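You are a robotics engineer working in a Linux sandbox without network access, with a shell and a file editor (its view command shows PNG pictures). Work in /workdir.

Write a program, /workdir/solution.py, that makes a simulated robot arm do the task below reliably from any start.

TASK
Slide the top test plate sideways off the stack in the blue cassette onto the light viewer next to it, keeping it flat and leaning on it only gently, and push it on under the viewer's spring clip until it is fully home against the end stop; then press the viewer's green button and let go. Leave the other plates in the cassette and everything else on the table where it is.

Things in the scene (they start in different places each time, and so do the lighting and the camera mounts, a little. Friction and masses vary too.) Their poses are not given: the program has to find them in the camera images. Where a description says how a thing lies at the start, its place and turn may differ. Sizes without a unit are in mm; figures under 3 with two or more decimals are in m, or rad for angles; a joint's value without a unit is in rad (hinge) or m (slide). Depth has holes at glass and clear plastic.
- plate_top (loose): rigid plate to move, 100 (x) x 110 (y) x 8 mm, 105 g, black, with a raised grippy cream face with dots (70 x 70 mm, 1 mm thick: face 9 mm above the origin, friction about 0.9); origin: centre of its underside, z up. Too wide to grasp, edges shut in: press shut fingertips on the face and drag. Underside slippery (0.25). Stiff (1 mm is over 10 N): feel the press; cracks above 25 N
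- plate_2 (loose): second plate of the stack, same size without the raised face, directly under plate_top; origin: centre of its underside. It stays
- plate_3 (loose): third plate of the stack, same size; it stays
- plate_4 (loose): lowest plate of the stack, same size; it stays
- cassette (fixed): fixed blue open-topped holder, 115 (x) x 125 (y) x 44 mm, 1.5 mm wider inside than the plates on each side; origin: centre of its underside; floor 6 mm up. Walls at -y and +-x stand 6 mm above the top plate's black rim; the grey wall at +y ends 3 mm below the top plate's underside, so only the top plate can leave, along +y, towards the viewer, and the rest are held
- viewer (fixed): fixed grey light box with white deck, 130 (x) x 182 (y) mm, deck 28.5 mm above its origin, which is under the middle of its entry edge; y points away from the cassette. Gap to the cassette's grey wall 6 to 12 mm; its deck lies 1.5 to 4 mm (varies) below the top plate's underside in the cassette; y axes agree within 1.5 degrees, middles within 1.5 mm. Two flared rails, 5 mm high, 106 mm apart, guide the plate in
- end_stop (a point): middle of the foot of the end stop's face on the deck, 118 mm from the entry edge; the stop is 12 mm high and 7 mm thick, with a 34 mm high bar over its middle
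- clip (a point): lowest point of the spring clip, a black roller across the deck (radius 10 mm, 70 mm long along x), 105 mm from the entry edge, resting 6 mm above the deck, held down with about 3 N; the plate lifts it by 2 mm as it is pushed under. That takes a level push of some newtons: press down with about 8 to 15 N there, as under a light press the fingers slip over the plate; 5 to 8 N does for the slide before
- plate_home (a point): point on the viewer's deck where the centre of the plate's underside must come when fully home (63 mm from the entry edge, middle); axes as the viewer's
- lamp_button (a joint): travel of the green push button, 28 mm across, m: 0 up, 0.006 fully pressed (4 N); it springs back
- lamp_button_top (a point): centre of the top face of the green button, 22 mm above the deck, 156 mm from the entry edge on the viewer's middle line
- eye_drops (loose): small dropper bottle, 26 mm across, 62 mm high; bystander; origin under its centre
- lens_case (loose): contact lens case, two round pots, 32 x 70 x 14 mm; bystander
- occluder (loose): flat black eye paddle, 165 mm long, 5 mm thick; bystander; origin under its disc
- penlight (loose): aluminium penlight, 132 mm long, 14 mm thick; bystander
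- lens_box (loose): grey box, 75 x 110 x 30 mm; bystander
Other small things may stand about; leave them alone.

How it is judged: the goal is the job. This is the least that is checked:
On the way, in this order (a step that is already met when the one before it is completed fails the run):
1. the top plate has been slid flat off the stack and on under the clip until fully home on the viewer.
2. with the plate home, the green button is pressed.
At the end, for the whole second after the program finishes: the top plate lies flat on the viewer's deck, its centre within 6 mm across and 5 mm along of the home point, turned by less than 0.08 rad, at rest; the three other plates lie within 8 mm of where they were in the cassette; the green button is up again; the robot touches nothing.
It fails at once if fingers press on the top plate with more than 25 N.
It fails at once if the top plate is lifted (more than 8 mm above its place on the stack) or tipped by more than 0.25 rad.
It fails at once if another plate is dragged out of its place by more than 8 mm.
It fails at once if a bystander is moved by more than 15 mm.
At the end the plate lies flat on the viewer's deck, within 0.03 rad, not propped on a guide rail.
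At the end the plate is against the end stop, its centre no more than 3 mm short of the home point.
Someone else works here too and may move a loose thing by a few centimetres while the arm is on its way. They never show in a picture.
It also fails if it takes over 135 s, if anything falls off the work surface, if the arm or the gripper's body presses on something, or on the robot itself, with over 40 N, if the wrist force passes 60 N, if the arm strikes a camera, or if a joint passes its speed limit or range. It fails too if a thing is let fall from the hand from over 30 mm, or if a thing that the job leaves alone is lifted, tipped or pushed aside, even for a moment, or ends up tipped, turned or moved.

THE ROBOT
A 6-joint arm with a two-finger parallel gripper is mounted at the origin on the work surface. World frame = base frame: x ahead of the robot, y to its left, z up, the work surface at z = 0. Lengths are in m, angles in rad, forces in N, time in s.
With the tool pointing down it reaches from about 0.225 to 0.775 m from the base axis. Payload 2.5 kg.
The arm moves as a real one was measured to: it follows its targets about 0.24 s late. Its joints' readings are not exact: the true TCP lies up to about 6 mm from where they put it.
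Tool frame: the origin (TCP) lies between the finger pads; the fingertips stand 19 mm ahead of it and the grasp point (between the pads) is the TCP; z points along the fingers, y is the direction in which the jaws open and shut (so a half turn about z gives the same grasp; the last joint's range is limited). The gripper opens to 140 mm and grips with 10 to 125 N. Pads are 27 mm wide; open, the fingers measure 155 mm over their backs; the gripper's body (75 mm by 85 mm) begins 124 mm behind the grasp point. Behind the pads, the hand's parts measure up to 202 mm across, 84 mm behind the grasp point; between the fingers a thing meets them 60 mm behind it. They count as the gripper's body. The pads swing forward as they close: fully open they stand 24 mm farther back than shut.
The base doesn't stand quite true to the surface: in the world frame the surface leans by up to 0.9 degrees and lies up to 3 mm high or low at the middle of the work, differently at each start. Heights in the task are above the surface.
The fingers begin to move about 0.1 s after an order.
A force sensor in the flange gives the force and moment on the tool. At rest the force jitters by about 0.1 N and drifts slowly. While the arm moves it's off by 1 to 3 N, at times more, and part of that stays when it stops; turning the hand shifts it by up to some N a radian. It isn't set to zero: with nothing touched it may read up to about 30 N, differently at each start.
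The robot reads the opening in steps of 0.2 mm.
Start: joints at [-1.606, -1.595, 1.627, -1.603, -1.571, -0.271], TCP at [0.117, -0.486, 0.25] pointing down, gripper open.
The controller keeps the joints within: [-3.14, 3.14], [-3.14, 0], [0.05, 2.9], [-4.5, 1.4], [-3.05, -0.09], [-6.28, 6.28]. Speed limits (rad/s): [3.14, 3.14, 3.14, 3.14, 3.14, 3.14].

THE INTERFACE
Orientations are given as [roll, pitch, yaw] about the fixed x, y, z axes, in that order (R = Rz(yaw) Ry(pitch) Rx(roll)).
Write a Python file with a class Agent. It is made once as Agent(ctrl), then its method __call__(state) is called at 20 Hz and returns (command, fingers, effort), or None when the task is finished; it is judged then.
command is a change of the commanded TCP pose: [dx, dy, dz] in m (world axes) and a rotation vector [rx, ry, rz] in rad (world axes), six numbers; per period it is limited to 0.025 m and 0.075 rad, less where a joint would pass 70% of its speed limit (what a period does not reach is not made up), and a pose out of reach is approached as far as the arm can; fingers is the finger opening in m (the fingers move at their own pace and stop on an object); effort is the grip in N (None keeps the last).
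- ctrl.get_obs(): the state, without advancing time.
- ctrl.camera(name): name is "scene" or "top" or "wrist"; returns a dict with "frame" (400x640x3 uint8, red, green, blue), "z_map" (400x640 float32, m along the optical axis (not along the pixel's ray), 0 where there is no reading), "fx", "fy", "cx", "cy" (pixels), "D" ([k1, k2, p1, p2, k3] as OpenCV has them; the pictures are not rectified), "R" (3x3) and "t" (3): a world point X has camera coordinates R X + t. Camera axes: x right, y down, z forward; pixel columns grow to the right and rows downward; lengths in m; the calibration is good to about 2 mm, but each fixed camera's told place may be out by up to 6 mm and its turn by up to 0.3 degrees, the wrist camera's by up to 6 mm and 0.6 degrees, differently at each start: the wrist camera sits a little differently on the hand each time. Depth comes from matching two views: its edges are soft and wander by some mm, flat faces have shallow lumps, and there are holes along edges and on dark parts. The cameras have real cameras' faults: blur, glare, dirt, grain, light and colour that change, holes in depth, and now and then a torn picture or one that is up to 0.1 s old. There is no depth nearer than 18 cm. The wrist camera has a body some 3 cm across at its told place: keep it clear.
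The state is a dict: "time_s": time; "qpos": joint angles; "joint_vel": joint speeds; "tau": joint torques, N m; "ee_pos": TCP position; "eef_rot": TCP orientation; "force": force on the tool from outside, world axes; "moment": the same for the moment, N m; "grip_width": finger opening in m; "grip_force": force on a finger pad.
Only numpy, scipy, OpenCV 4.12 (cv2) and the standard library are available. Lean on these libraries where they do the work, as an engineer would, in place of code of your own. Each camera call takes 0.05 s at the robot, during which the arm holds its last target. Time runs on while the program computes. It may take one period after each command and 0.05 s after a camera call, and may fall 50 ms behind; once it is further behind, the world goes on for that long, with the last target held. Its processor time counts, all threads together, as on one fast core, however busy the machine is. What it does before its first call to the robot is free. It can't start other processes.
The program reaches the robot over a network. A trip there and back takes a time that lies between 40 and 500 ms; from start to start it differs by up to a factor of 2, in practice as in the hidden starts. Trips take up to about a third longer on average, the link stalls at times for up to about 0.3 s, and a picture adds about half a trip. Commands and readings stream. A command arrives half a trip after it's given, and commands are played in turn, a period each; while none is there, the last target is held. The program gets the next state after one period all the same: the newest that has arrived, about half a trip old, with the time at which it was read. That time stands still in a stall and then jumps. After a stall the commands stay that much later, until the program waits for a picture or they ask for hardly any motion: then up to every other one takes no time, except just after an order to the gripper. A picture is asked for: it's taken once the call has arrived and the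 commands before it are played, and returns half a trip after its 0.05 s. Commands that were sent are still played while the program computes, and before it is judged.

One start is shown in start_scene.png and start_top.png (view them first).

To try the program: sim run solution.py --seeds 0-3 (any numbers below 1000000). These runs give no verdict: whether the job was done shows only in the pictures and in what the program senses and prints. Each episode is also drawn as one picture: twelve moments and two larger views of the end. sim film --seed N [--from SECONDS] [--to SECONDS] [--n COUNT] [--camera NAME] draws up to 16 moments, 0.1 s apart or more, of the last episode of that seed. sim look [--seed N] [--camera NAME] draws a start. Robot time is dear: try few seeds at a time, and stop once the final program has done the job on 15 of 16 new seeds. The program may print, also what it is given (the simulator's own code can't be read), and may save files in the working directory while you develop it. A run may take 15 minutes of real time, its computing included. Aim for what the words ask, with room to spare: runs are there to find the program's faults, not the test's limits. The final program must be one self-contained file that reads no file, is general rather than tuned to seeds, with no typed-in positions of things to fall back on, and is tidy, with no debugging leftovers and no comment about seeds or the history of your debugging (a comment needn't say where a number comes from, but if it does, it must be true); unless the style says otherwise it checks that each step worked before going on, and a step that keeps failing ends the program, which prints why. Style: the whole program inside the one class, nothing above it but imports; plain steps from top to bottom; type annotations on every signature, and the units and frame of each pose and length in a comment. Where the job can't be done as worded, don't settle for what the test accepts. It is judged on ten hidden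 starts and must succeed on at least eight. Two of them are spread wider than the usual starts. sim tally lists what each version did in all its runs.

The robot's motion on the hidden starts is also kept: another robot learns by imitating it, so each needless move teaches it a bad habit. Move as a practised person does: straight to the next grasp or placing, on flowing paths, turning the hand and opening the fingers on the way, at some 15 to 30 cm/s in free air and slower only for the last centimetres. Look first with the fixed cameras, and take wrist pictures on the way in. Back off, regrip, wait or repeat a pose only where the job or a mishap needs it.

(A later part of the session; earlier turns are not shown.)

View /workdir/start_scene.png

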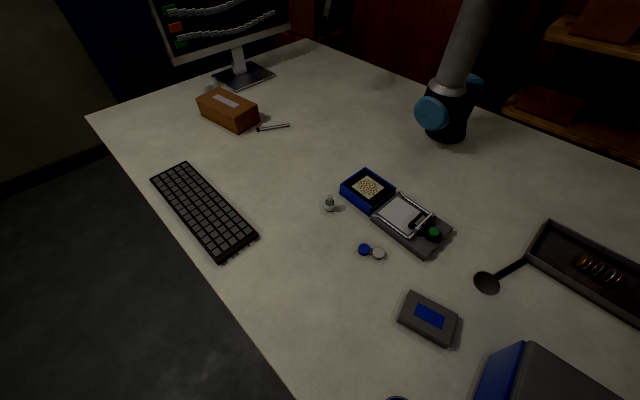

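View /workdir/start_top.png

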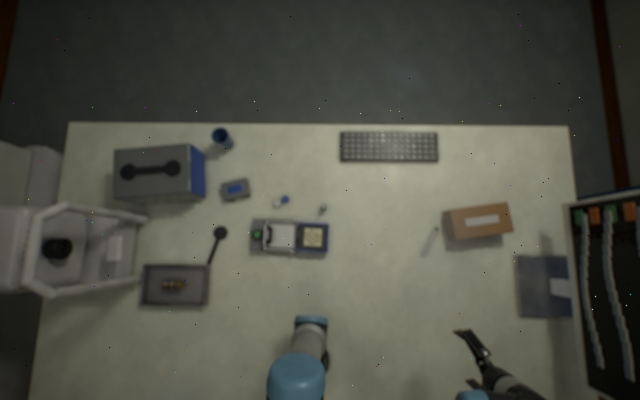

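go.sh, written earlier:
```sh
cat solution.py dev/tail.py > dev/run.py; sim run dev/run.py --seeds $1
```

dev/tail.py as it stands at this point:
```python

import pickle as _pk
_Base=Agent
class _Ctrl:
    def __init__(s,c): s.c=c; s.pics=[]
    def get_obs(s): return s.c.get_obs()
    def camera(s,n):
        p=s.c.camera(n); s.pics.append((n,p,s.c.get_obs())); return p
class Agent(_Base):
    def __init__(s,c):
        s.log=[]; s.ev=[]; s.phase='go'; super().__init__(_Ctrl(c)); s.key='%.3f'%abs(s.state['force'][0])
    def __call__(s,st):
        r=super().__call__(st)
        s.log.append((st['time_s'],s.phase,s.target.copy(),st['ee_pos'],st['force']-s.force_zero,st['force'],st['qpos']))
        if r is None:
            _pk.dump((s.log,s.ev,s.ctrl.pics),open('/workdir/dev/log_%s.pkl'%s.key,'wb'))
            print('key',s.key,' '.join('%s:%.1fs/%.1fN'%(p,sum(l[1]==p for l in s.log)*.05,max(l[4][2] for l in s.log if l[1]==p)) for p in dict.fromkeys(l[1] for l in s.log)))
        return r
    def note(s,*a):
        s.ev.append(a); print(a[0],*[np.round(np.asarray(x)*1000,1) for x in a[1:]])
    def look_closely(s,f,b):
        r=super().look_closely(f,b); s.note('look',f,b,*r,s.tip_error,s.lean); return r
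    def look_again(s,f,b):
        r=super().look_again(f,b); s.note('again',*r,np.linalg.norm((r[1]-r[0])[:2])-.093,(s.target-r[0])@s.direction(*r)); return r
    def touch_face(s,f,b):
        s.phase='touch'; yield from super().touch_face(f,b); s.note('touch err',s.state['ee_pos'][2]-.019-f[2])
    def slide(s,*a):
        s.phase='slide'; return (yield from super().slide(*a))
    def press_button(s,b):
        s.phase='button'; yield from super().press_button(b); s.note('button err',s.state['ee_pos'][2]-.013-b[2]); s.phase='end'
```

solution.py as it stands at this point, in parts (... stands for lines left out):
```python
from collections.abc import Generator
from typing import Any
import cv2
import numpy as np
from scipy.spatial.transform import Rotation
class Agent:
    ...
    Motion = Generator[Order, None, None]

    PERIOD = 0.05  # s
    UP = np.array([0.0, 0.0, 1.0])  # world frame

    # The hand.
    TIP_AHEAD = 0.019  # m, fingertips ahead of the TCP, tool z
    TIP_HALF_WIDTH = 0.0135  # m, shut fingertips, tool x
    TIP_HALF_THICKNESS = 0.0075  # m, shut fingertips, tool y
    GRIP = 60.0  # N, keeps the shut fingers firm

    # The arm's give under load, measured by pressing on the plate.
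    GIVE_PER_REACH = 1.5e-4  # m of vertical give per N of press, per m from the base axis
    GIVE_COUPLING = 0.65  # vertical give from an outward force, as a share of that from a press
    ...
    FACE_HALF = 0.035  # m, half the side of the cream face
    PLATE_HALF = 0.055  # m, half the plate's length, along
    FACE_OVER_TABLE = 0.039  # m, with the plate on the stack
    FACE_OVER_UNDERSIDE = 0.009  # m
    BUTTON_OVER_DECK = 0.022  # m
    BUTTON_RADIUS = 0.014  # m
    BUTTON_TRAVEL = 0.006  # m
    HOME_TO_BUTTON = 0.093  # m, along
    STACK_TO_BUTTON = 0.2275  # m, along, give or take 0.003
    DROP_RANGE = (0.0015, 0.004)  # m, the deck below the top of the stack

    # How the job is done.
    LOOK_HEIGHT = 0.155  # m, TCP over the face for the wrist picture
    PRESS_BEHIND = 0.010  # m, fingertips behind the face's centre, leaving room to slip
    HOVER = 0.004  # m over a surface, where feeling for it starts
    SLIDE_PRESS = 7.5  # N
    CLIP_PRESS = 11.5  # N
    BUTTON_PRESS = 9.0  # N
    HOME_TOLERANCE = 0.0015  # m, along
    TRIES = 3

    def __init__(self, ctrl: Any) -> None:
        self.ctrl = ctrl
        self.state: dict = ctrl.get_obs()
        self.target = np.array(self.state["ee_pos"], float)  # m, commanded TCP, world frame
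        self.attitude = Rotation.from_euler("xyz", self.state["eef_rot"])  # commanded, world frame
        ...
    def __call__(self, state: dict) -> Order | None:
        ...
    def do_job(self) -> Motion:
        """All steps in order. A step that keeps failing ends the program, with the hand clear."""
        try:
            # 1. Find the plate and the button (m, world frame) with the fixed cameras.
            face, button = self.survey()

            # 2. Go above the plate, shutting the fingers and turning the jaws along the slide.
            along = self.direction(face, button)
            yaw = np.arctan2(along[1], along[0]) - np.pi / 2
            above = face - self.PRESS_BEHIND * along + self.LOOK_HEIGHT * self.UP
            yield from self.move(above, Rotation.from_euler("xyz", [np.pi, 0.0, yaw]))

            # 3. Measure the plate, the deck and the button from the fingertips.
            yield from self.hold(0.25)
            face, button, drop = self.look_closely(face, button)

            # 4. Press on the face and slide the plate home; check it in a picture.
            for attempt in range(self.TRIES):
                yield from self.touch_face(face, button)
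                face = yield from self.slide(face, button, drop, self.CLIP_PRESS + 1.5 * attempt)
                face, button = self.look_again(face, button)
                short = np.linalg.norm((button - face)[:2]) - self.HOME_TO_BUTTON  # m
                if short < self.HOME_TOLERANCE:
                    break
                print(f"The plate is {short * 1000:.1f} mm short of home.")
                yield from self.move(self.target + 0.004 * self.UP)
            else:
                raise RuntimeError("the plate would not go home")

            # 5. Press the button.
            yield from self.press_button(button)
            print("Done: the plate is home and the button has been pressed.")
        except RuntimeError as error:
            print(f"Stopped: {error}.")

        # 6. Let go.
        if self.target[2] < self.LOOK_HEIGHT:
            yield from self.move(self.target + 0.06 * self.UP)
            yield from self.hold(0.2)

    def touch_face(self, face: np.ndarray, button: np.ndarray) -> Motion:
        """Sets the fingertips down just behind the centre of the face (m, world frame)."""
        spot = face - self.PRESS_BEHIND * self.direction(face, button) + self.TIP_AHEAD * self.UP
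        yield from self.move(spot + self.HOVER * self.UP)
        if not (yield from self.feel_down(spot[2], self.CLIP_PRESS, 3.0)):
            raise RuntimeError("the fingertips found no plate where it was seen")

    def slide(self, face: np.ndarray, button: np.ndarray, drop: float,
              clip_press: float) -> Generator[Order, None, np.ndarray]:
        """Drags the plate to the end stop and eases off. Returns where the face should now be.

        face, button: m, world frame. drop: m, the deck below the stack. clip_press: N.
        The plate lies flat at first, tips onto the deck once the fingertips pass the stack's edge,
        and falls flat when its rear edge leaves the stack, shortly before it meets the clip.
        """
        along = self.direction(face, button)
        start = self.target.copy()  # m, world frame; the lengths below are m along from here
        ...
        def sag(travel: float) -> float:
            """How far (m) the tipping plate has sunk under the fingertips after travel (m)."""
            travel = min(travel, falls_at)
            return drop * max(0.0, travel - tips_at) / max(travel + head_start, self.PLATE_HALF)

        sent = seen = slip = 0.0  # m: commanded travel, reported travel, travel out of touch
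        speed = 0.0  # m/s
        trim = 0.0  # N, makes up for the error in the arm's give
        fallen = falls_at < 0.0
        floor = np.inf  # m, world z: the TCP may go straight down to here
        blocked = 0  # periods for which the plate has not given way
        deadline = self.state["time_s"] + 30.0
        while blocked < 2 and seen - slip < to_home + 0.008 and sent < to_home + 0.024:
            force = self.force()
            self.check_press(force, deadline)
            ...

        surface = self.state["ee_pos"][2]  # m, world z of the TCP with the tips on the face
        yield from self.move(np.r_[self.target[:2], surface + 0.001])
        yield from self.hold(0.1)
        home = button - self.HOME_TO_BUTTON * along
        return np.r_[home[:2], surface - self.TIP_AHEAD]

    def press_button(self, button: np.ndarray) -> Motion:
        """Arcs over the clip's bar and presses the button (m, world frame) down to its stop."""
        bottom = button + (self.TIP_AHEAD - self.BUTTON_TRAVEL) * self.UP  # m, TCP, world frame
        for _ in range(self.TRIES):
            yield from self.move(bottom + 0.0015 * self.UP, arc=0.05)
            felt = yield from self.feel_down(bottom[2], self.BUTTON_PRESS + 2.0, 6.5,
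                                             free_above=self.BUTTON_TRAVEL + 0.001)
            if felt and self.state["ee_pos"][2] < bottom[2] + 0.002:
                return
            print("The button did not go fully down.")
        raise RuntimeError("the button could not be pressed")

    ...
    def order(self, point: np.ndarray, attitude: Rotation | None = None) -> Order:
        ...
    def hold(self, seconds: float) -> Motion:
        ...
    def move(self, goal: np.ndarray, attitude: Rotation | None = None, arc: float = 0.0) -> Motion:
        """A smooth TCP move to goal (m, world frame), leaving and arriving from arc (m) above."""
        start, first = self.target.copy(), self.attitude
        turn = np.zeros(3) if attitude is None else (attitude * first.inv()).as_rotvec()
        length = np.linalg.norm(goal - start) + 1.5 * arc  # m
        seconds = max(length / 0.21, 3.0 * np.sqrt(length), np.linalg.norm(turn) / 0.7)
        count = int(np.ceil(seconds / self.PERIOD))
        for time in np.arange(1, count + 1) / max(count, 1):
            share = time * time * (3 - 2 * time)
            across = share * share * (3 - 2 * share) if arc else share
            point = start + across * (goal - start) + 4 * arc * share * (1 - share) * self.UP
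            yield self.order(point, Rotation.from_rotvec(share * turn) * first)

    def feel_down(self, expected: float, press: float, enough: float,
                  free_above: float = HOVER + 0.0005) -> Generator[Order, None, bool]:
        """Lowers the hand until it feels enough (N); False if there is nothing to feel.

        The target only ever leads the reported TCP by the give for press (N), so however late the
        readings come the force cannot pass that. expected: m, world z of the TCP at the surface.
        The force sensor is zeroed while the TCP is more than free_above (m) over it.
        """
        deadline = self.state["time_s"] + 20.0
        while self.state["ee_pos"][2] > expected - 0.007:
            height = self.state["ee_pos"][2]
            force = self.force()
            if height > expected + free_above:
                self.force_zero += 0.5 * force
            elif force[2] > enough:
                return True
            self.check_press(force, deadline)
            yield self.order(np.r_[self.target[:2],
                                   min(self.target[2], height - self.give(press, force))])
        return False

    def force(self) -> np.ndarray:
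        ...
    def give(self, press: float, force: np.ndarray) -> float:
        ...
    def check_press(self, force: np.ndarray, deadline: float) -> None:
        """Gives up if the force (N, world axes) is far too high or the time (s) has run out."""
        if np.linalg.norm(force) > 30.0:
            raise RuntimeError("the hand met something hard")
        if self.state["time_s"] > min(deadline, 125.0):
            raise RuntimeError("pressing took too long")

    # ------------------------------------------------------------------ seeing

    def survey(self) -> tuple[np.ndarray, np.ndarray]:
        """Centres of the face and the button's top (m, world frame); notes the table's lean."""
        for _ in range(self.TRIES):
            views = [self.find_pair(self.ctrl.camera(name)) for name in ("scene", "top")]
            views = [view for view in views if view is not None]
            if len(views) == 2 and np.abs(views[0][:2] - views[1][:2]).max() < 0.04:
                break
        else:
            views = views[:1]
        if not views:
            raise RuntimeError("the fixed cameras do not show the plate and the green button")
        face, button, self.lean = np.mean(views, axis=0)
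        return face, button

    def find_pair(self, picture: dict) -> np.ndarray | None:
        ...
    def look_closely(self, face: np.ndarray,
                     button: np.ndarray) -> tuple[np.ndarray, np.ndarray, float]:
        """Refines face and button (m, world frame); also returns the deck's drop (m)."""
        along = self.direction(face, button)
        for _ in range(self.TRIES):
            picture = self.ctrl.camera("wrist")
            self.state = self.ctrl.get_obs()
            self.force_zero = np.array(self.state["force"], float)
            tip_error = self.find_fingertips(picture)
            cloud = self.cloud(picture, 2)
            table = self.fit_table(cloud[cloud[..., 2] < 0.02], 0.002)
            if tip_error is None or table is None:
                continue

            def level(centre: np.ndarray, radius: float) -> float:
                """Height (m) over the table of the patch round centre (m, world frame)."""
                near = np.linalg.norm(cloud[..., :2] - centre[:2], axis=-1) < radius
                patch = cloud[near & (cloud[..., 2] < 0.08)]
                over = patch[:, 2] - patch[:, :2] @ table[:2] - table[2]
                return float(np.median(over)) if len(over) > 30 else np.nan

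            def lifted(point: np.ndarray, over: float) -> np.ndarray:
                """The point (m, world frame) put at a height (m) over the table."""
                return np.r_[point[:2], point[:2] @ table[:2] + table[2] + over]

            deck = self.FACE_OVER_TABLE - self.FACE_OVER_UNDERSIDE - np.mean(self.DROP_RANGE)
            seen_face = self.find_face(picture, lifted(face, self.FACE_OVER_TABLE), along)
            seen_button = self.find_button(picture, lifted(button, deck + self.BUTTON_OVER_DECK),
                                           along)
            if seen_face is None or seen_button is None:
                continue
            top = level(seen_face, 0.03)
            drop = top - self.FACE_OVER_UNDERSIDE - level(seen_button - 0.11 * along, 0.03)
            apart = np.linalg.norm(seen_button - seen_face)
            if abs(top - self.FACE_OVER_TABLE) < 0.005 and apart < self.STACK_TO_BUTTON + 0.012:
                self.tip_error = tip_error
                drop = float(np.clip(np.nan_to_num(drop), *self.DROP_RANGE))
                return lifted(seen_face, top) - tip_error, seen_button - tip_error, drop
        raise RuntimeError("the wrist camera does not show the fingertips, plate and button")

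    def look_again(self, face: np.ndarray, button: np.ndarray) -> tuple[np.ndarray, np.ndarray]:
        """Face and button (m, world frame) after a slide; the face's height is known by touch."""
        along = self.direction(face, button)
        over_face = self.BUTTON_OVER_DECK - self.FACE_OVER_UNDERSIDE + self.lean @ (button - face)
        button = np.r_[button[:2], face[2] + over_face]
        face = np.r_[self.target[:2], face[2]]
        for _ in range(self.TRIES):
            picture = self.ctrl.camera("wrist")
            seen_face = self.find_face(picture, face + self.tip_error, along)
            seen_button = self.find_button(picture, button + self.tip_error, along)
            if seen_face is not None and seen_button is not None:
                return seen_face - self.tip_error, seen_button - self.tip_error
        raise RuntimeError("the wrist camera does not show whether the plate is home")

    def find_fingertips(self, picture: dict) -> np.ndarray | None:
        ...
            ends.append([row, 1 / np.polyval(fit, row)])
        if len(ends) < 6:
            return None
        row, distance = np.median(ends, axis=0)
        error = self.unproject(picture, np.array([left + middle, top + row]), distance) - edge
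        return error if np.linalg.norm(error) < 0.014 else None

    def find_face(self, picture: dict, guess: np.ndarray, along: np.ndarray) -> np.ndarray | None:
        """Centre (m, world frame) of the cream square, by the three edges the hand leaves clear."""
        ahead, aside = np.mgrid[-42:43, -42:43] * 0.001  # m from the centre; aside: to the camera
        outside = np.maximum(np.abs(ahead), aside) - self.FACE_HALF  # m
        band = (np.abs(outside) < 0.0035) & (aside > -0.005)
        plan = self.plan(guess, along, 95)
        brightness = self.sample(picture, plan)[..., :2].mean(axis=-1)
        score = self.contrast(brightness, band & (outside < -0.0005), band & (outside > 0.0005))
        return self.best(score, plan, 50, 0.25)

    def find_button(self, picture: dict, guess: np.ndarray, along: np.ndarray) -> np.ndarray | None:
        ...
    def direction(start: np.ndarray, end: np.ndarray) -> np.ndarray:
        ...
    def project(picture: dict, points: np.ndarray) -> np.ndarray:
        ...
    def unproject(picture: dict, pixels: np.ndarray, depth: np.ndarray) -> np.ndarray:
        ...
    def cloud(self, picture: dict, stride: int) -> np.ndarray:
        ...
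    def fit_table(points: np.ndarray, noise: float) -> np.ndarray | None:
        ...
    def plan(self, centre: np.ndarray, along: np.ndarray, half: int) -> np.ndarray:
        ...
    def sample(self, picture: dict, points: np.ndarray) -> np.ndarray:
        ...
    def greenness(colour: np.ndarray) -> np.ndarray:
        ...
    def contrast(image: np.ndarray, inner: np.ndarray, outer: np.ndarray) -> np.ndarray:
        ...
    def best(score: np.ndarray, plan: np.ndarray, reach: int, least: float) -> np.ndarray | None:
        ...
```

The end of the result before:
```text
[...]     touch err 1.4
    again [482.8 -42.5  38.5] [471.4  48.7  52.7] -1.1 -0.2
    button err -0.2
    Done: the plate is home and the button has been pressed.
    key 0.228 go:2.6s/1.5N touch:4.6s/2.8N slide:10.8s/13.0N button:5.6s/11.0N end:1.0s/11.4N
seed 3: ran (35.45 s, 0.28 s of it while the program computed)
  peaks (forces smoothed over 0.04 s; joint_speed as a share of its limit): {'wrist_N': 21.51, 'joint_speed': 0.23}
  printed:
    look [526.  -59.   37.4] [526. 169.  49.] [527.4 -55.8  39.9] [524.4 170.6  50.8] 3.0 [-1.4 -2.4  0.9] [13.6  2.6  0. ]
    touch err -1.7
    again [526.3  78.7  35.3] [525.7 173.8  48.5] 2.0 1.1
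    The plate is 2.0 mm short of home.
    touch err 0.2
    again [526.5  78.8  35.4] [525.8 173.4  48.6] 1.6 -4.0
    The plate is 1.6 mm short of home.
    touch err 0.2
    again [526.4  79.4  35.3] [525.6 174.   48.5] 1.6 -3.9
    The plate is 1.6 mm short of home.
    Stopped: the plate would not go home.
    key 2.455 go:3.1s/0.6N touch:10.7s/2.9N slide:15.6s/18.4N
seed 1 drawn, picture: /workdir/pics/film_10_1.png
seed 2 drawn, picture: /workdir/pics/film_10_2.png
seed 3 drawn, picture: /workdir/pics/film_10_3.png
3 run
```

```bash
cd /workdir; cat > dev/plot.py <<'E'
import pickle,sys,cv2,numpy as np
rows=[]
for key in sys.argv[1:]:
    log,ev,pics=pickle.load(open(f'dev/log_{key}.pkl','rb'))
    lk=ev[0]; u=lk[4]-lk[3]; u[2]=0; u/=np.linalg.norm(u); w=np.cross(u,[0,0,1])
    log=[l for l in log if l[1]!='go']
    im=np.full((360,1800,3),255,'u1'); n=len(log); X=np.arange(n)*1800/max(n,450)
    for y in range(0,360,50): cv2.line(im,(0,y),(1800,y),(225,)*3)
    cv2.line(im,(0,300),(1800,300),(120,)*3)
    for x in X[::20]: cv2.line(im,(int(x),0),(int(x),360),(235,)*3)
    def pl(v,c): cv2.polylines(im,[np.c_[X,300-np.clip(v,-70,310)].astype('i4')],False,c,1,cv2.LINE_AA)
    F=np.array([l[4] for l in log]); T=np.array([l[2] for l in log]); P=np.array([l[3] for l in log])
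    z0=lk[3][2]+.019
    pl(F[:,2]*10,(0,0,255)); pl(-F@u*10,(0,160,0)); pl(F@w*10,(200,200,0))
    pl((P[:,2]-z0)*2e4+220,(255,0,0)); pl((T[:,2]-z0)*2e4+220,(255,150,150)); pl((P-lk[3])@u*1000+10,(0,0,0))
    cv2.putText(im,key,(5,20),0,.6,(0,0,0)); rows.append(im)
cv2.imwrite('dev/p.png',np.vstack(rows))
E
python3 dev/plot.py 0.482 0.228 2.455
cat > dev/im.py <<'E'
import pickle,sys,cv2,numpy as np
rows=[]
for key in sys.argv[1:]:
    log,ev,pics=pickle.load(open(f'dev/log_{key}.pkl','rb'))
    w=[p for n,p,s in pics if n=='wrist']
    rows.append(np.hstack([w[0]['frame'],w[-1]['frame'],cv2.resize(w[-1]['frame'][140:300,90:370],(700,400),interpolation=cv2.INTER_CUBIC)])[...,::-1])
cv2.imwrite('dev/w.png',np.vstack(rows))
E
python3 dev/im.py 0.482 0.228 2.455
```

View /workdir/dev/p.png

View /workdir/dev/w.png

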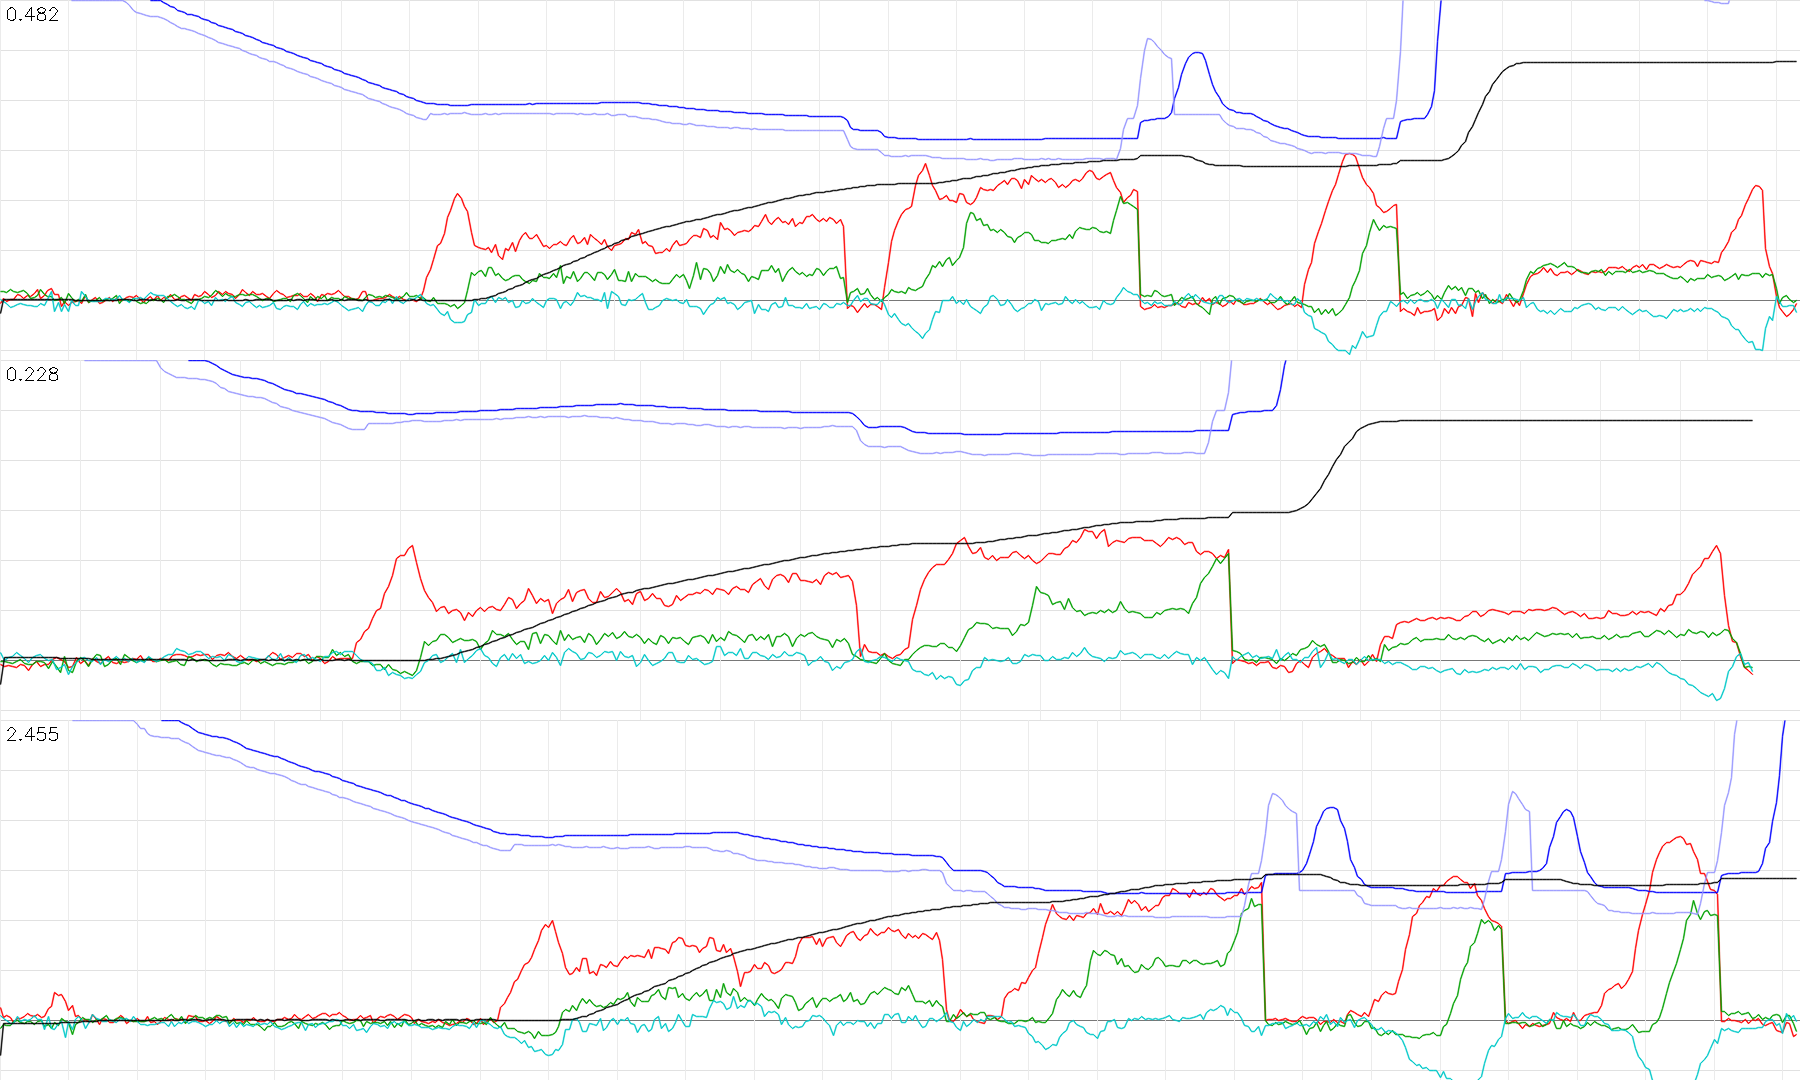

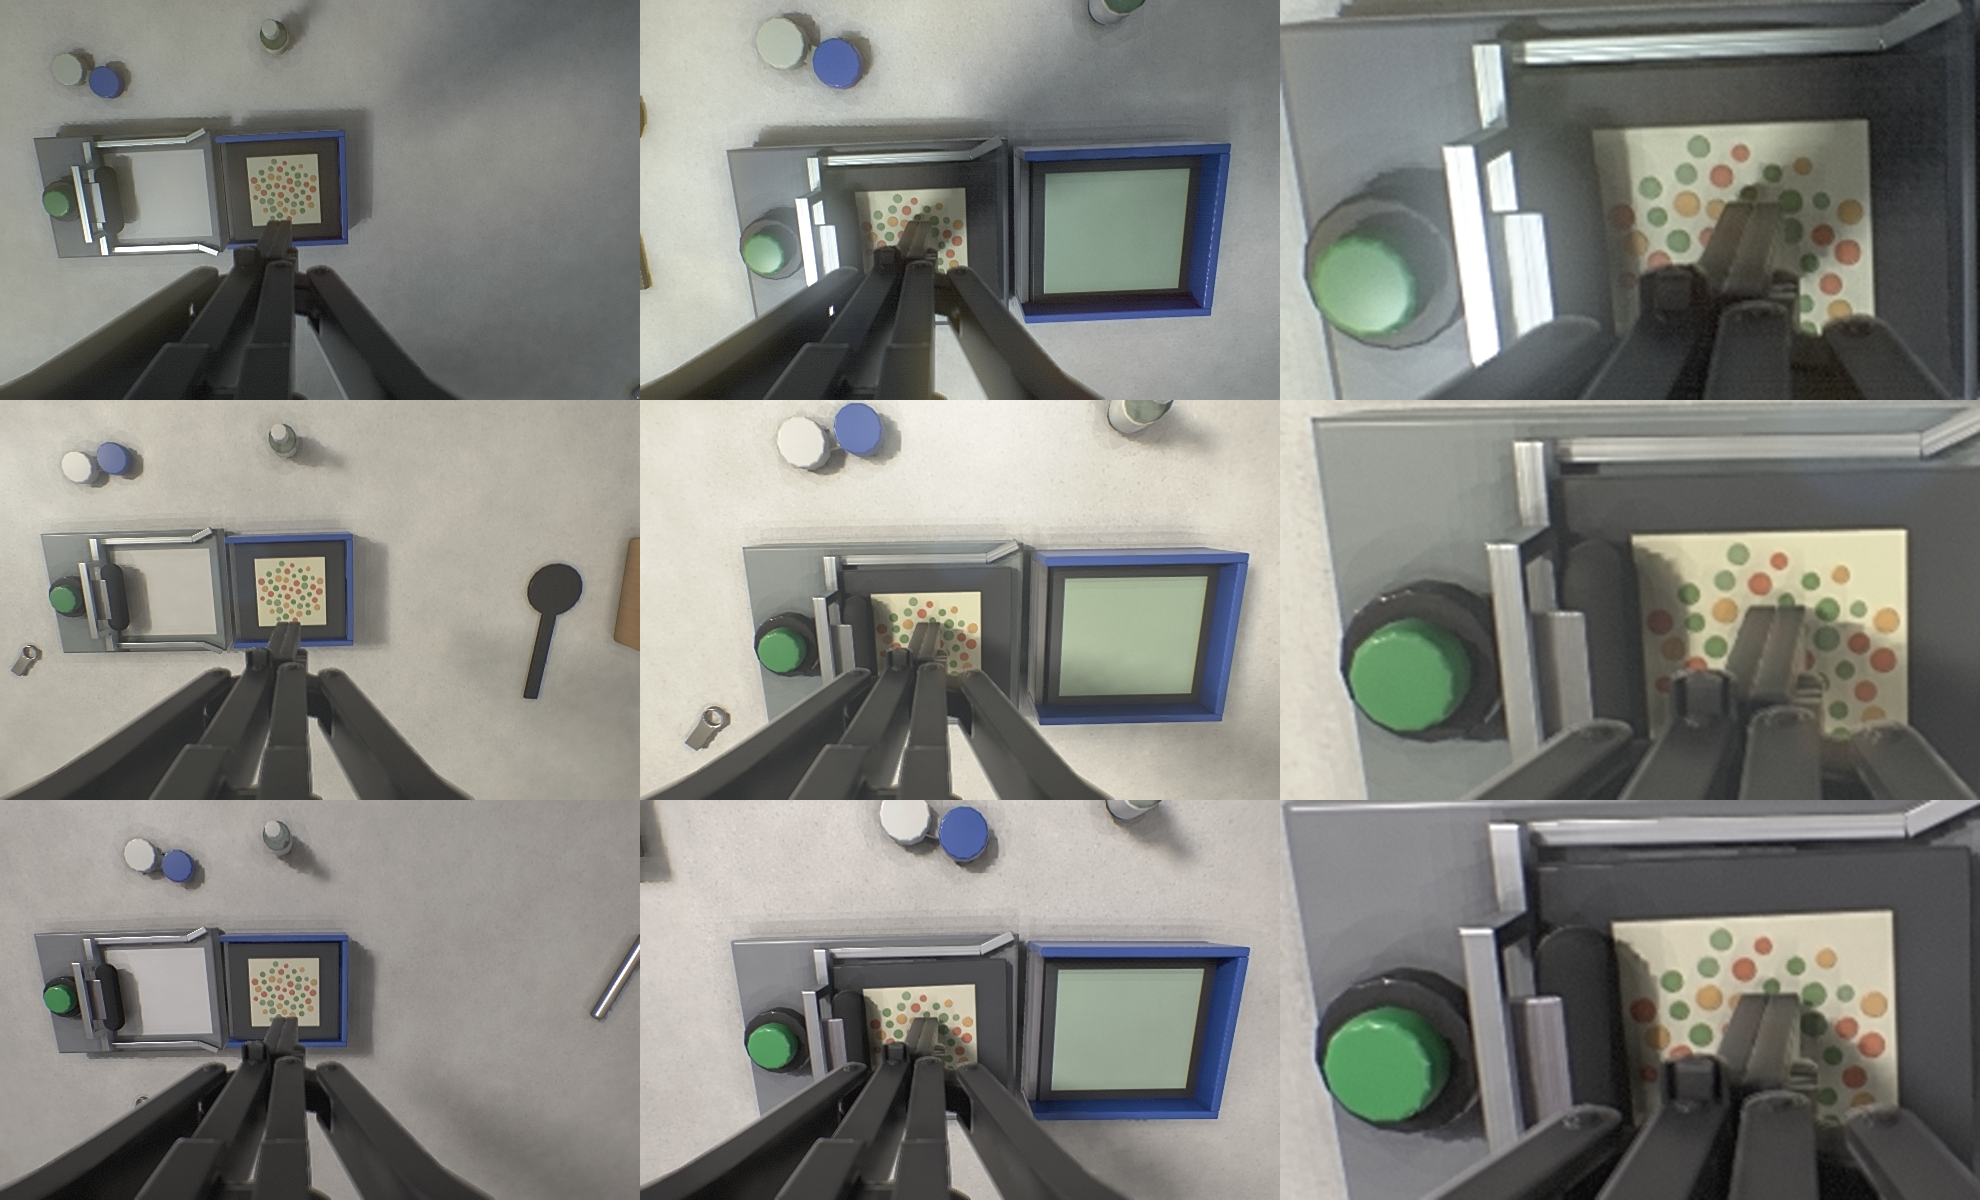

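```bash
cd /workdir; cat > dev/z.py <<'E'
import sys,pickle,numpy as np,glob,cv2; sys.path.insert(0,'.')
from solution import Agent
np.set_printoptions(precision=2,suppress=True,linewidth=150)
class C:
    def get_obs(s): return s.s
    def camera(s,n): return s.p
ims=[]
for fn in sorted(glob.glob('dev/log_*.pkl')):
    log,ev,pics=pickle.load(open(fn,'rb')); w=[(p,s) for n,p,s in pics if n=='wrist']
    c=C(); c.s=w[0][1]; a=Agent(c); lk=ev[0]; te=lk[6]; terr=ev[1][1]
    ag=[e for e in ev if e[0]=='again'][0]
    P=a.cloud(w[1][0],1); f=ag[1]+te; u=a.direction(ag[1],ag[2]); d=P-f; A=d@u; B=d@np.cross(u,[0,0,1])
    m=(abs(A)<.028)&(B>.018)&(B<.032); near=np.median(P[m,2])-ag[1][2]
    print(fn,'tip z',round(te[2]*1e3,2),'needed(far)',round((te[2]-terr)*1e3,2),'needed(near)',round(near*1e3,2),'te',te*1e3, 'cam',(-w[0][0]['R'].T@w[0][0]['t']-w[0][1]['ee_pos'])[2]*1e3)
    p=w[0][0]
    ims.append(np.vstack([cv2.resize(x[200:260,255:325],None,fx=5,fy=5,interpolation=0) for x in (p['frame'][...,::-1],cv2.applyColorMap(np.clip((p['z_map']-0.17)*1200,0,255).astype('u1'),cv2.COLORMAP_TURBO))]))
while len(ims)%5: ims.append(ims[0]*0)
cv2.imwrite('dev/w.png',np.vstack([np.hstack(ims[i:i+5]) for i in range(0,len(ims),5)]))
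E
python3 dev/z.py
```

View /workdir/dev/w.png

```text
dev/log_0.228.pkl tip z 0.84 needed(far) -0.59 needed(near) -0.57 te [-5.94 -3.79  0.84] cam 204.8600065347383
dev/log_0.482.pkl tip z -0.98 needed(far) 0.2 needed(near) 0.25 te [-4.7   0.86 -0.98] cam 204.75901476799686
dev/log_2.455.pkl tip z 0.94 needed(far) 2.67 needed(near) 3.12 te [-1.39 -2.37  0.94] cam 204.77814492318402
```

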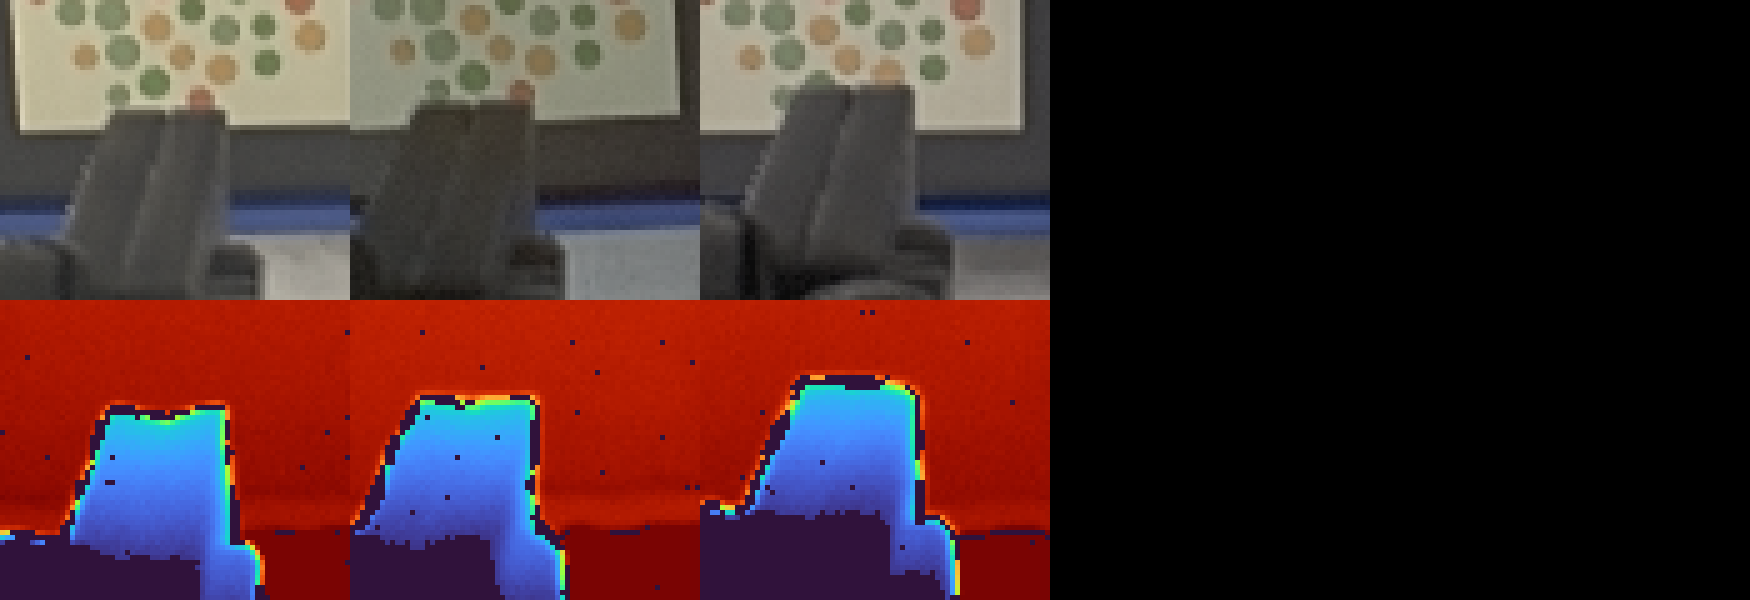

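```bash
cd /workdir; cat > dev/z2.py <<'E'
import sys,pickle,numpy as np,glob,cv2; sys.path.insert(0,'.')
from solution import Agent
from scipy.spatial.transform import Rotation
np.set_printoptions(precision=2,suppress=True,linewidth=150)
class C:
    def get_obs(s): return s.s
data=[]
log,pics=pickle.load(open('dev/e1_0.pkl','rb'))
for i in (0,1,5): data.append(('s0',pics[i][0],pics[i][1],0.0001))
for fn in sorted(glob.glob('dev/log_*.pkl')):
    log,ev,pics=pickle.load(open(fn,'rb')); w=[(p,s) for n,p,s in pics if n=='wrist']
    data.append((fn,*w[0],ev[0][6][2]-ev[1][1]))
E=[]
for name,p,s,need in data:
    c=C(); c.s=s; a=Agent(c); te=a.find_fingertips(p)
    tool=Rotation.from_euler('xyz',s['eef_rot']); edge=s['ee_pos']+tool.apply([.0135,0,.019])
    col,row=a.project(p,edge+te); ci,ri=int(round(col)),int(round(row))
    g=p['frame'][ri-5:ri+6,ci-9:ci+10].astype(float).mean(2)
    prof=np.median(g,1); d=np.maximum(prof[:-1]-prof[1:],0); k=d.argmax(); sl=slice(max(k-1,0),k+2)
    r=ri-4.5+np.average(np.arange(10)[sl],weights=d[sl])
    v,u=np.mgrid[ri+5:ri+24,-7:8]; u=(u+ci-(v-ri)*.25).round().astype(int); z=p['z_map'][v,u]; m=z>0
    T=tool.inv().apply(a.unproject(p,np.c_[u[m],v[m]],z[m])-s['ee_pos']); x=np.median(T[:,0])
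    A,B=[tool.inv().apply(a.unproject(p,np.array([col,r]),zz)-s['ee_pos']) for zz in(.2,.25)]
    tip=A+(B-A)*(x-A[0])/(B[0]-A[0]); e=-(tip[2]-.019)
    print(name,'depth-edge err %.2f  colour err %.2f  rows %.2f %.2f x %.2f need %.2f'%((te[2]-need)*1e3,(e-need)*1e3,row,r,x*1e3,need*1e3)); E.append([te[2]-need,e-need,-need])
print(np.mean(E,0)*1e3,np.std(E,0)*1e3)
E
python3 dev/z2.py
```

```text
s0 depth-edge err -0.99  colour err 1.29  rows 221.43 221.69 x 9.84 need 0.10
s0 depth-edge err -0.13  colour err 1.73  rows 221.12 221.80 x 9.93 need 0.10
s0 depth-edge err 2.21  colour err 1.70  rows 221.27 222.25 x 9.68 need 0.10
dev/log_0.228.pkl depth-edge err 1.42  colour err 0.25  rows 222.24 221.32 x 7.39 need -0.59
dev/log_0.482.pkl depth-edge err -1.17  colour err 1.53  rows 219.45 219.75 x 9.80 need 0.20
dev/log_2.455.pkl depth-edge err -1.73  colour err 0.86  rows 215.82 216.50 x 12.38 need 2.67
[-0.07  1.23 -0.43] [1.43 0.53 1.04]
```

```bash
cd /workdir; cat > dev/ed.py <<'E'
s=open('solution.py').read()
def rep(a,b):
    global s
    assert s.count(a)==1,(s.count(a),a); s=s.replace(a,b)
def between(a,b,new):
    global s
    i=s.index(a); j=s.index(b,i); s=s[:i]+new+s[j:]
rep('''    TIP_HALF_WIDTH =''','''    TIP_EDGE_AHEAD = 0.018  # m, their edge as the wrist camera shows it, tool z
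    TIP_HALF_WIDTH =''')
rep('''    PRESS_BEHIND =''','''    LOOK_ASIDE = 0.015  # m, tool x, so that the fingertips show against the cream face
    PRESS_BEHIND =''')
rep('HOVER = 0.004  # m over a surface, where feeling for it starts','HOVER = 0.0025  # m over the face, where feeling for it starts')
rep('CLIP_PRESS = 11.5','CLIP_PRESS = 12.0')
rep('''    HOME_TOLERANCE = 0.0015  # m, along
''','')
between('            above = face -','            # 3.','''            attitude = Rotation.from_euler("xyz", [np.pi, 0.0, yaw])
            offset = attitude.apply([self.LOOK_ASIDE, 0.0, -self.LOOK_HEIGHT])  # m, world axes
            yield from self.move(face - self.PRESS_BEHIND * along + offset, attitude)

''')
rep('self.hold(0.25)','self.hold(0.2)')
between('            # 4. Press','                print(f"The plate is','''            # 4. Press on the face and slide the plate home. Where the stop was felt, the picture
            #    has to agree within its own error; where it was not, the picture has to be sure.
            for attempt in range(self.TRIES):
                yield from self.touch_face(face, button)
                felt_stop = yield from self.slide(face, button, drop, self.CLIP_PRESS + attempt)
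                face, button = yield from self.ease_off_and_look(face, button)
                short = np.linalg.norm((button - face)[:2]) - self.HOME_TO_BUTTON  # m, along
                if short < (0.0025 if felt_stop else 0.0005):
                    break
''')
between('        if not (yield from self.feel_down(spot','    def slide','''        deadline = self.state["time_s"] + 20.0
        while self.force()[2] < 2.5 or self.state["ee_pos"][2] > spot[2] + 0.004:
            clearance = self.state["ee_pos"][2] - spot[2]  # m
            if clearance > 0.004:
                self.force_zero += 0.3 * self.force()
            if clearance < -0.006 or self.state["time_s"] > deadline:
                raise RuntimeError("the fingertips found no plate where it was seen")
            yield self.feel_down(self.CLIP_PRESS)
        self.tip_error[2] -= self.state["ee_pos"][2] - spot[2]

''')
rep('''    def slide(self, face: np.ndarray, button: np.ndarray, drop: float,
              clip_press: float) -> Generator[Order, None, np.ndarray]:
        """Drags the plate to the end stop and eases off. Returns where the face should now be.
''','''    def slide(self, face: np.ndarray, button: np.ndarray, drop: float,
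              clip_press: float) -> Generator[Order, None, bool]:
        """Drags the plate to the end stop. Returns whether the stop was felt.
''')
between('        fallen = falls_at < 0.0','    def press_button','''        past_stack = False
        blocked = 0  # periods for which the plate has not given way
        deadline = self.state["time_s"] + 30.0
        while blocked < 2 and seen - slip < to_home + 0.011 and sent < to_home + 0.027:
            if self.state["time_s"] > deadline:
                raise RuntimeError("the fingertips keep losing the plate")

            # What the fingertips feel, and how far the plate has come.
            force = self.force()
            touching = force[2] > 2.5
            now = (self.state["ee_pos"] - start) @ along
            slip += 0.0 if touching else now - seen
            seen = now
            past_stack |= seen > falls_at + (0.008 if touching else -0.004)
            at_stop = seen - slip > to_home - 0.006 and -force @ along > max(6.0, 0.72 * force[2])
            blocked = blocked + 1 if at_stop else 0

            # How fast to go on (m/s): not at all until the fingertips have the plate again.
            if not touching:
                wanted = 0.0
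            elif past_stack:
                wanted = np.interp(to_home - (sent - slip), [0.0, 0.006], [0.006, 0.016])
            else:
                wanted = np.interp(sent, [tips_at - 0.015, tips_at, falls_at - 0.008, falls_at],
                                   [0.036, 0.021, 0.021, 0.009])
            speed += np.clip(wanted - speed, -0.004, 0.003)
            sent += speed * self.PERIOD

            # Aim under the face by the arm's give, allowing for the face's rise or fall ahead.
            press = clip_press if past_stack else self.SLIDE_PRESS
            if touching:
                trim = np.clip(trim + 0.5 * self.PERIOD * (press - force[2]), -4.0, 3.0)
            change = rise * (sent - seen) - 0.8 * (sag(sent) - sag(seen))  # m, world z
            point = start + sent * along
            point[2] = self.state["ee_pos"][2] + change - self.give(press + trim)
            yield self.order(point)
        return blocked >= 2

    def ease_off_and_look(self, face: np.ndarray, button: np.ndarray
                          ) -> Generator[Order, None, tuple[np.ndarray, np.ndarray]]:
        """Takes the press off and finds the face and the button anew (m, world frame)."""
        along = self.direction(face, button)
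        face = np.r_[self.target[:2], self.state["ee_pos"][2] - self.TIP_AHEAD]
        over_face = self.BUTTON_OVER_DECK - self.FACE_OVER_UNDERSIDE + self.lean @ (button - face)
        button = np.r_[button[:2], face[2] + over_face]
        yield from self.move(face + (self.TIP_AHEAD + 0.001) * self.UP)
        yield from self.hold(0.15)
        for _ in range(self.TRIES):
            picture = self.wrist_picture()
            seen_face = self.find_face(picture, face + self.tip_error, along)
            seen_button = self.find_button(picture, button + self.tip_error, along)
            if seen_face is not None and seen_button is not None:
                return seen_face - self.tip_error, seen_button - self.tip_error
        raise RuntimeError("the wrist camera does not show whether the plate is home")

''')
between('        for _ in range(self.TRIES):\n            yield from self.move(bottom','            print("The button did','''        for _ in range(self.TRIES):
            yield from self.move(bottom, arc=0.045)
            deadline = self.state["time_s"] + 6.0
            while self.state["time_s"] < deadline:
                # The spring alone takes 4 N; more than that, this low, is the button's stop.
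                if self.force()[2] > 6.5 and self.state["ee_pos"][2] < bottom[2] + 0.0015:
                    return
                yield self.feel_down(self.BUTTON_PRESS)
''')
rep('BUTTON_PRESS = 9.0','BUTTON_PRESS = 12.0')
rep('''            across = share * share * (3 - 2 * share) if arc else share
''','''            middle = np.clip((time - 0.1) / 0.65, 0.0, 1.0)
            across = middle * middle * (3 - 2 * middle) if arc else share
''')
between('    def feel_down','    # ------------------------------------------------------------------ seeing','''    def feel_down(self, press: float) -> Order:
        """One order that lowers the hand towards a surface.

        The target leads the reported TCP only by the give for the press (N), so however late the
        readings come, the force settles at about that.
        """
        height = min(self.target[2], self.state["ee_pos"][2] - self.give(press))  # m, world z
        return self.order(np.r_[self.target[:2], height])

    def give(self, press: float) -> float:
        """How far (m) under a surface to aim in order to press on it with a force (N)."""
        force, base = self.force(), self.state["qpos"][0]
        outward = force[0] * np.cos(base) + force[1] * np.sin(base)  # N, in the arm's plane
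        load = press + np.clip(self.GIVE_COUPLING * outward, -4.0, 3.0)
        return self.GIVE_PER_REACH * np.linalg.norm(self.target[:2]) * load

    def force(self) -> np.ndarray:
        """The force on the fingertips (N, world axes); gives up if it is far too high."""
        force = self.state["force"] - self.force_zero
        if np.linalg.norm(force) > 35.0:
            raise RuntimeError("the hand met something hard")
        return force

''')
rep('''            picture = self.ctrl.camera("wrist")
            self.state = self.ctrl.get_obs()
            self.force_zero = np.array(self.state["force"], float)
''','''            picture = self.wrist_picture()
''')
between('    def look_again','    def find_face','''    def wrist_picture(self) -> dict:
        """A wrist picture. The hand is still and free, so the force sensor is zeroed as well."""
        picture = self.ctrl.camera("wrist")
        self.state = self.ctrl.get_obs()
        self.force_zero = np.array(self.state["force"], float)
        return picture

    def find_fingertips(self, picture: dict) -> np.ndarray | None:
        """Where the picture has the shut tips, less where the arm has them (m, world axes)."""
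        tool = Rotation.from_euler("xyz", self.state["eef_rot"])
        edge = self.state["ee_pos"] + tool.apply([self.TIP_HALF_WIDTH, 0.0, self.TIP_EDGE_AHEAD])

        # Roughly: the top of what is near the camera, in a window round the expected pixel.
        left, top = self.project(picture, edge).astype(int) - [35, 25]
        depth = picture["z_map"][top:top + 70, left:left + 70]
        limit = (picture["R"] @ edge + picture["t"])[2] + 0.02  # m along the optical axis
        near = cv2.medianBlur(((depth > 0) & (depth < limit)).astype(np.uint8), 3) > 0
        wide = np.flatnonzero(near.sum(axis=1) >= 15)
        if len(wide) < 12 or not 6 <= wide[0] <= 45:
            return None
        row, column = top + wide[0], left + round(np.flatnonzero(near[wide[0] + 1]).mean())

        # Exactly: the colour picture's step from the bright face to the dark tips.
        strip = picture["frame"][row - 6:row + 5, column - 9:column + 10].astype(float).mean(axis=2)
        steps = np.maximum(-np.diff(np.median(strip, axis=1)), 0.0)
        steps[np.abs(np.arange(len(steps)) - steps.argmax()) > 1] = 0.0
        if steps.sum() < 10.0:
            return None
        pixel = np.array([column, row - 5.5 + np.average(np.arange(len(steps)), weights=steps)])

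        # The edge is where that pixel's ray meets the pads' flat side, which the depth shows.
        down, across = np.mgrid[4:23, -7:8].reshape(2, -1)
        pixels = np.c_[column + across - down // 4, row + down]
        depths = picture["z_map"][pixels[:, 1], pixels[:, 0]]
        good = (depths > 0) & (depths < limit)
        if good.sum() < 50:
            return None
        normal = tool.apply([1.0, 0.0, 0.0])
        side = np.median(self.unproject(picture, pixels[good], depths[good]) @ normal)  # m
        lens, far = self.unproject(picture, np.array([pixel, pixel]), np.array([0.0, 1.0]))
        error = lens + (far - lens) * (side - lens @ normal) / ((far - lens) @ normal) - edge
        return error if np.linalg.norm(error) < 0.014 else None

''')
open('solution.py','w').write(s)
t=open('dev/tail.py').read()
t=t.replace("def look_again(s,f,b):\n        r=super().look_again(f,b)","def ease_off_and_look(s,f,b):\n        r=yield from super().ease_off_and_look(f,b)")
t=t.replace("s.note('look',f,b,*r,s.tip_error,","s.note('look',f,b,*r,s.tip_error.copy(),")
t=t.replace("s.phase='slide'; return (yield from super().slide(*a))","s.phase='slide'; r=yield from super().slide(*a); print('felt',r); return r")
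open('dev/tail.py','w').write(t)
E
cp solution.py dev/v1.py; python3 dev/ed.py; cat > dev/re.py.txt <<'E'
import sys,pickle,numpy as np,glob; sys.path.insert(0,'.')
from solution import Agent
np.set_printoptions(precision=1,suppress=True,linewidth=150)
class C:
    def get_obs(s): return s.s
    def camera(s,n): n2,p,s.s=s.q.pop(0); assert n==n2; return p
for fn in sorted(glob.glob('dev/log_*.pkl')):
    log,ev,pics=pickle.load(open(fn,'rb')); c=C(); c.q=list(pics); c.s=pics[0][2]; a=Agent(c)
    f,b=a.survey(); f,b,d=a.look_closely(f,b); terr=ev[0][3][2]+ev[1][1]-f[2]; a.tip_error[2]-=terr
    ag=[e for e in ev if e[0]=='again'][0]; a.target=ag[1].copy(); a.state=dict(a.state,ee_pos=ag[1]+[0,0,.019])
    g=a.ease_off_and_look(f,b)
    try:
        while 1: next(g)
    except StopIteration as e: f2,b2=e.value
    print(fn,'terr %.2f short %.2f drop %.1f'%(terr*1e3,np.linalg.norm((b2-f2)[:2])*1e3-93,d*1e3),a.tip_error*1e3,(b2-b)*1e3)
E
mv dev/re.py.txt dev/replay.py; python3 dev/replay.py
```

```text
dev/log_0.228.pkl terr -0.72 short -0.60 drop 1.6 [-5.7 -3.7 -0.6] [2.7 1.  2.9]
dev/log_0.482.pkl terr 0.64 short 0.79 drop 1.7 [-4.1  1.   0.2] [2.7 1.6 3. ]
dev/log_2.455.pkl terr -0.36 short 1.16 drop 3.0 [-1.2 -2.3  2.7] [ 2.1  2.2 -1. ]
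```

```bash
cd /workdir; sed -i 's/(self.TIP_AHEAD + 0.001) \* self.UP/(self.TIP_AHEAD + 0.002) * self.UP/' solution.py; sh dev/go.sh 4-9
```

```text
seed 4: ran (24.07 s, 0.17 s of it while the program computed)
  peaks (forces smoothed over 0.04 s; joint_speed as a share of its limit): {'wrist_N': 21.32, 'joint_speed': 0.24}
  printed:
    look [481.  -21.5  41.1] [556.  196.   50.8] [491.9 -15.5  44. ] [555.4 200.7  52.5] 1.8 [-3.2 -7.3 -3.8] [-14.   -0.9   0. ]
    touch err 1.8
    felt True
    again [531.4 111.2  43.2] [558.7 201.2  55.8] 1.1 4.5
    button err 0.3
    Done: the plate is home and the button has been pressed.
    key 6.570 go:3.1s/1.1N touch:3.3s/2.3N slide:9.3s/17.3N button:2.4s/14.0N end:1.0s/11.1N
seed 5: ran (23.47 s, 0.21 s of it while the program computed)
  peaks (forces smoothed over 0.04 s; joint_speed as a share of its limit): {'wrist_N': 22.23, 'joint_speed': 0.26}
  printed:
    look [466.  25.  40.] [506.5 245.5  53.6] [470.7  28.8  41.6] [505.4 253.7  53.4] 2.9 [ 1.8 -7.1 -2.9] [-3.6 12.6  0. ]
    touch err -0.1
    felt True
    again [492.3 161.6  40.3] [506.4 253.7  54.4] 0.1 1.6
    button err 0.5
    Done: the plate is home and the button has been pressed.
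    key 0.748 go:3.2s/3.1N touch:4.3s/1.9N slide:9.1s/15.8N button:2.1s/13.6N end:1.0s/10.3N
seed 6: ran (15.98 s, 0.18 s of it while the program computed)
  peaks (forces smoothed over 0.04 s; joint_speed as a share of its limit): {'wrist_N': 8.88, 'joint_speed': 0.22}
  printed:
    look [ 461.5 -183.5   45. ] [548.5  32.5  55.7] [ 466.6 -180.    51.6] [543.5  33.9  60.8] 1.5 [-3.7 -4.  -1.8] [-11.8   3.5   0. ]
    Stopped: the fingertips found no plate where it was seen.
    key 2.161 go:2.4s/1.7N touch:10.0s/9.1N
seed 7: ran (22.91 s, 0.15 s of it while the program computed)
  peaks (forces smoothed over 0.04 s; joint_speed as a share of its limit): {'wrist_N': 17.37, 'joint_speed': 0.21}
  printed:
    look [ 442.  -213.5   36.6] [467.5  11.5  50.7] [ 449.4 -210.9   38.2] [469.5  10.3  49.1] 2.8 [-3.3 -2.6  2.9] [ 6.2 13.   0. ]
    touch err 1.6
    felt True
    again [463.3 -80.3  38.2] [473.8  12.2  52.3] 0.1 3.4
    button err 0.1
    Done: the plate is home and the button has been pressed.
    key 1.455 go:2.3s/1.7N touch:3.2s/2.7N slide:9.3s/13.2N button:2.8s/12.1N end:1.0s/11.6N
seed 8: ran (25.49 s, 0.2 s of it while the program computed)
  peaks (forces smoothed over 0.04 s; joint_speed as a share of its limit): {'wrist_N': 17.69, 'joint_speed': 0.22}
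  printed:
    look [ 523.  -101.    40.6] [491.5 116.5  51.2] [ 535.9 -101.2   40.5] [489.9 120.2  47.8] 2.7 [-6.3 -3.8  2.6] [-6.7 -2.9  0. ]
    touch err 1.8
    felt True
    again [510.4  31.3  38.9] [491.3 122.7  51.8] 0.4 8.6
    button err 0.2
    Done: the plate is home and the button has been pressed.
    key 0.302 go:3.0s/0.9N touch:3.1s/2.2N slide:10.5s/16.8N button:3.0s/11.6N end:1.0s/14.3N
seed 9: ran (22.77 s, 0.05 s of it while the program computed)
  peaks (forces smoothed over 0.04 s; joint_speed as a share of its limit): {'wrist_N': 18.81, 'joint_speed': 0.24}
  printed:
    look [437.5 -53.   37.1] [478.  175.   47.2] [442.3 -52.3  42. ] [474.4 177.4  48.6] 2.2 [-1.9 -6.4  0.7] [-10.3  -2.1   0. ]
    touch err 0.7
    felt True
    again [462.   83.5  39.4] [475.3 176.7  52. ] 1.1 1.7
    button err -0.1
    Done: the plate is home and the button has been pressed.
    key 2.447 go:2.8s/2.0N touch:3.7s/2.2N slide:9.0s/15.5N button:2.7s/11.8N end:1.0s/12.3N
seed 4 drawn, picture: /workdir/pics/film_16_4.png
seed 5 drawn, picture: /workdir/pics/film_16_5.png
seed 6 drawn, picture: /workdir/pics/film_16_6.png
seed 7 drawn, picture: /workdir/pics/film_16_7.png
seed 8 drawn, picture: /workdir/pics/film_16_8.png
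seed 9 drawn, picture: /workdir/pics/film_16_9.png
6 run
```

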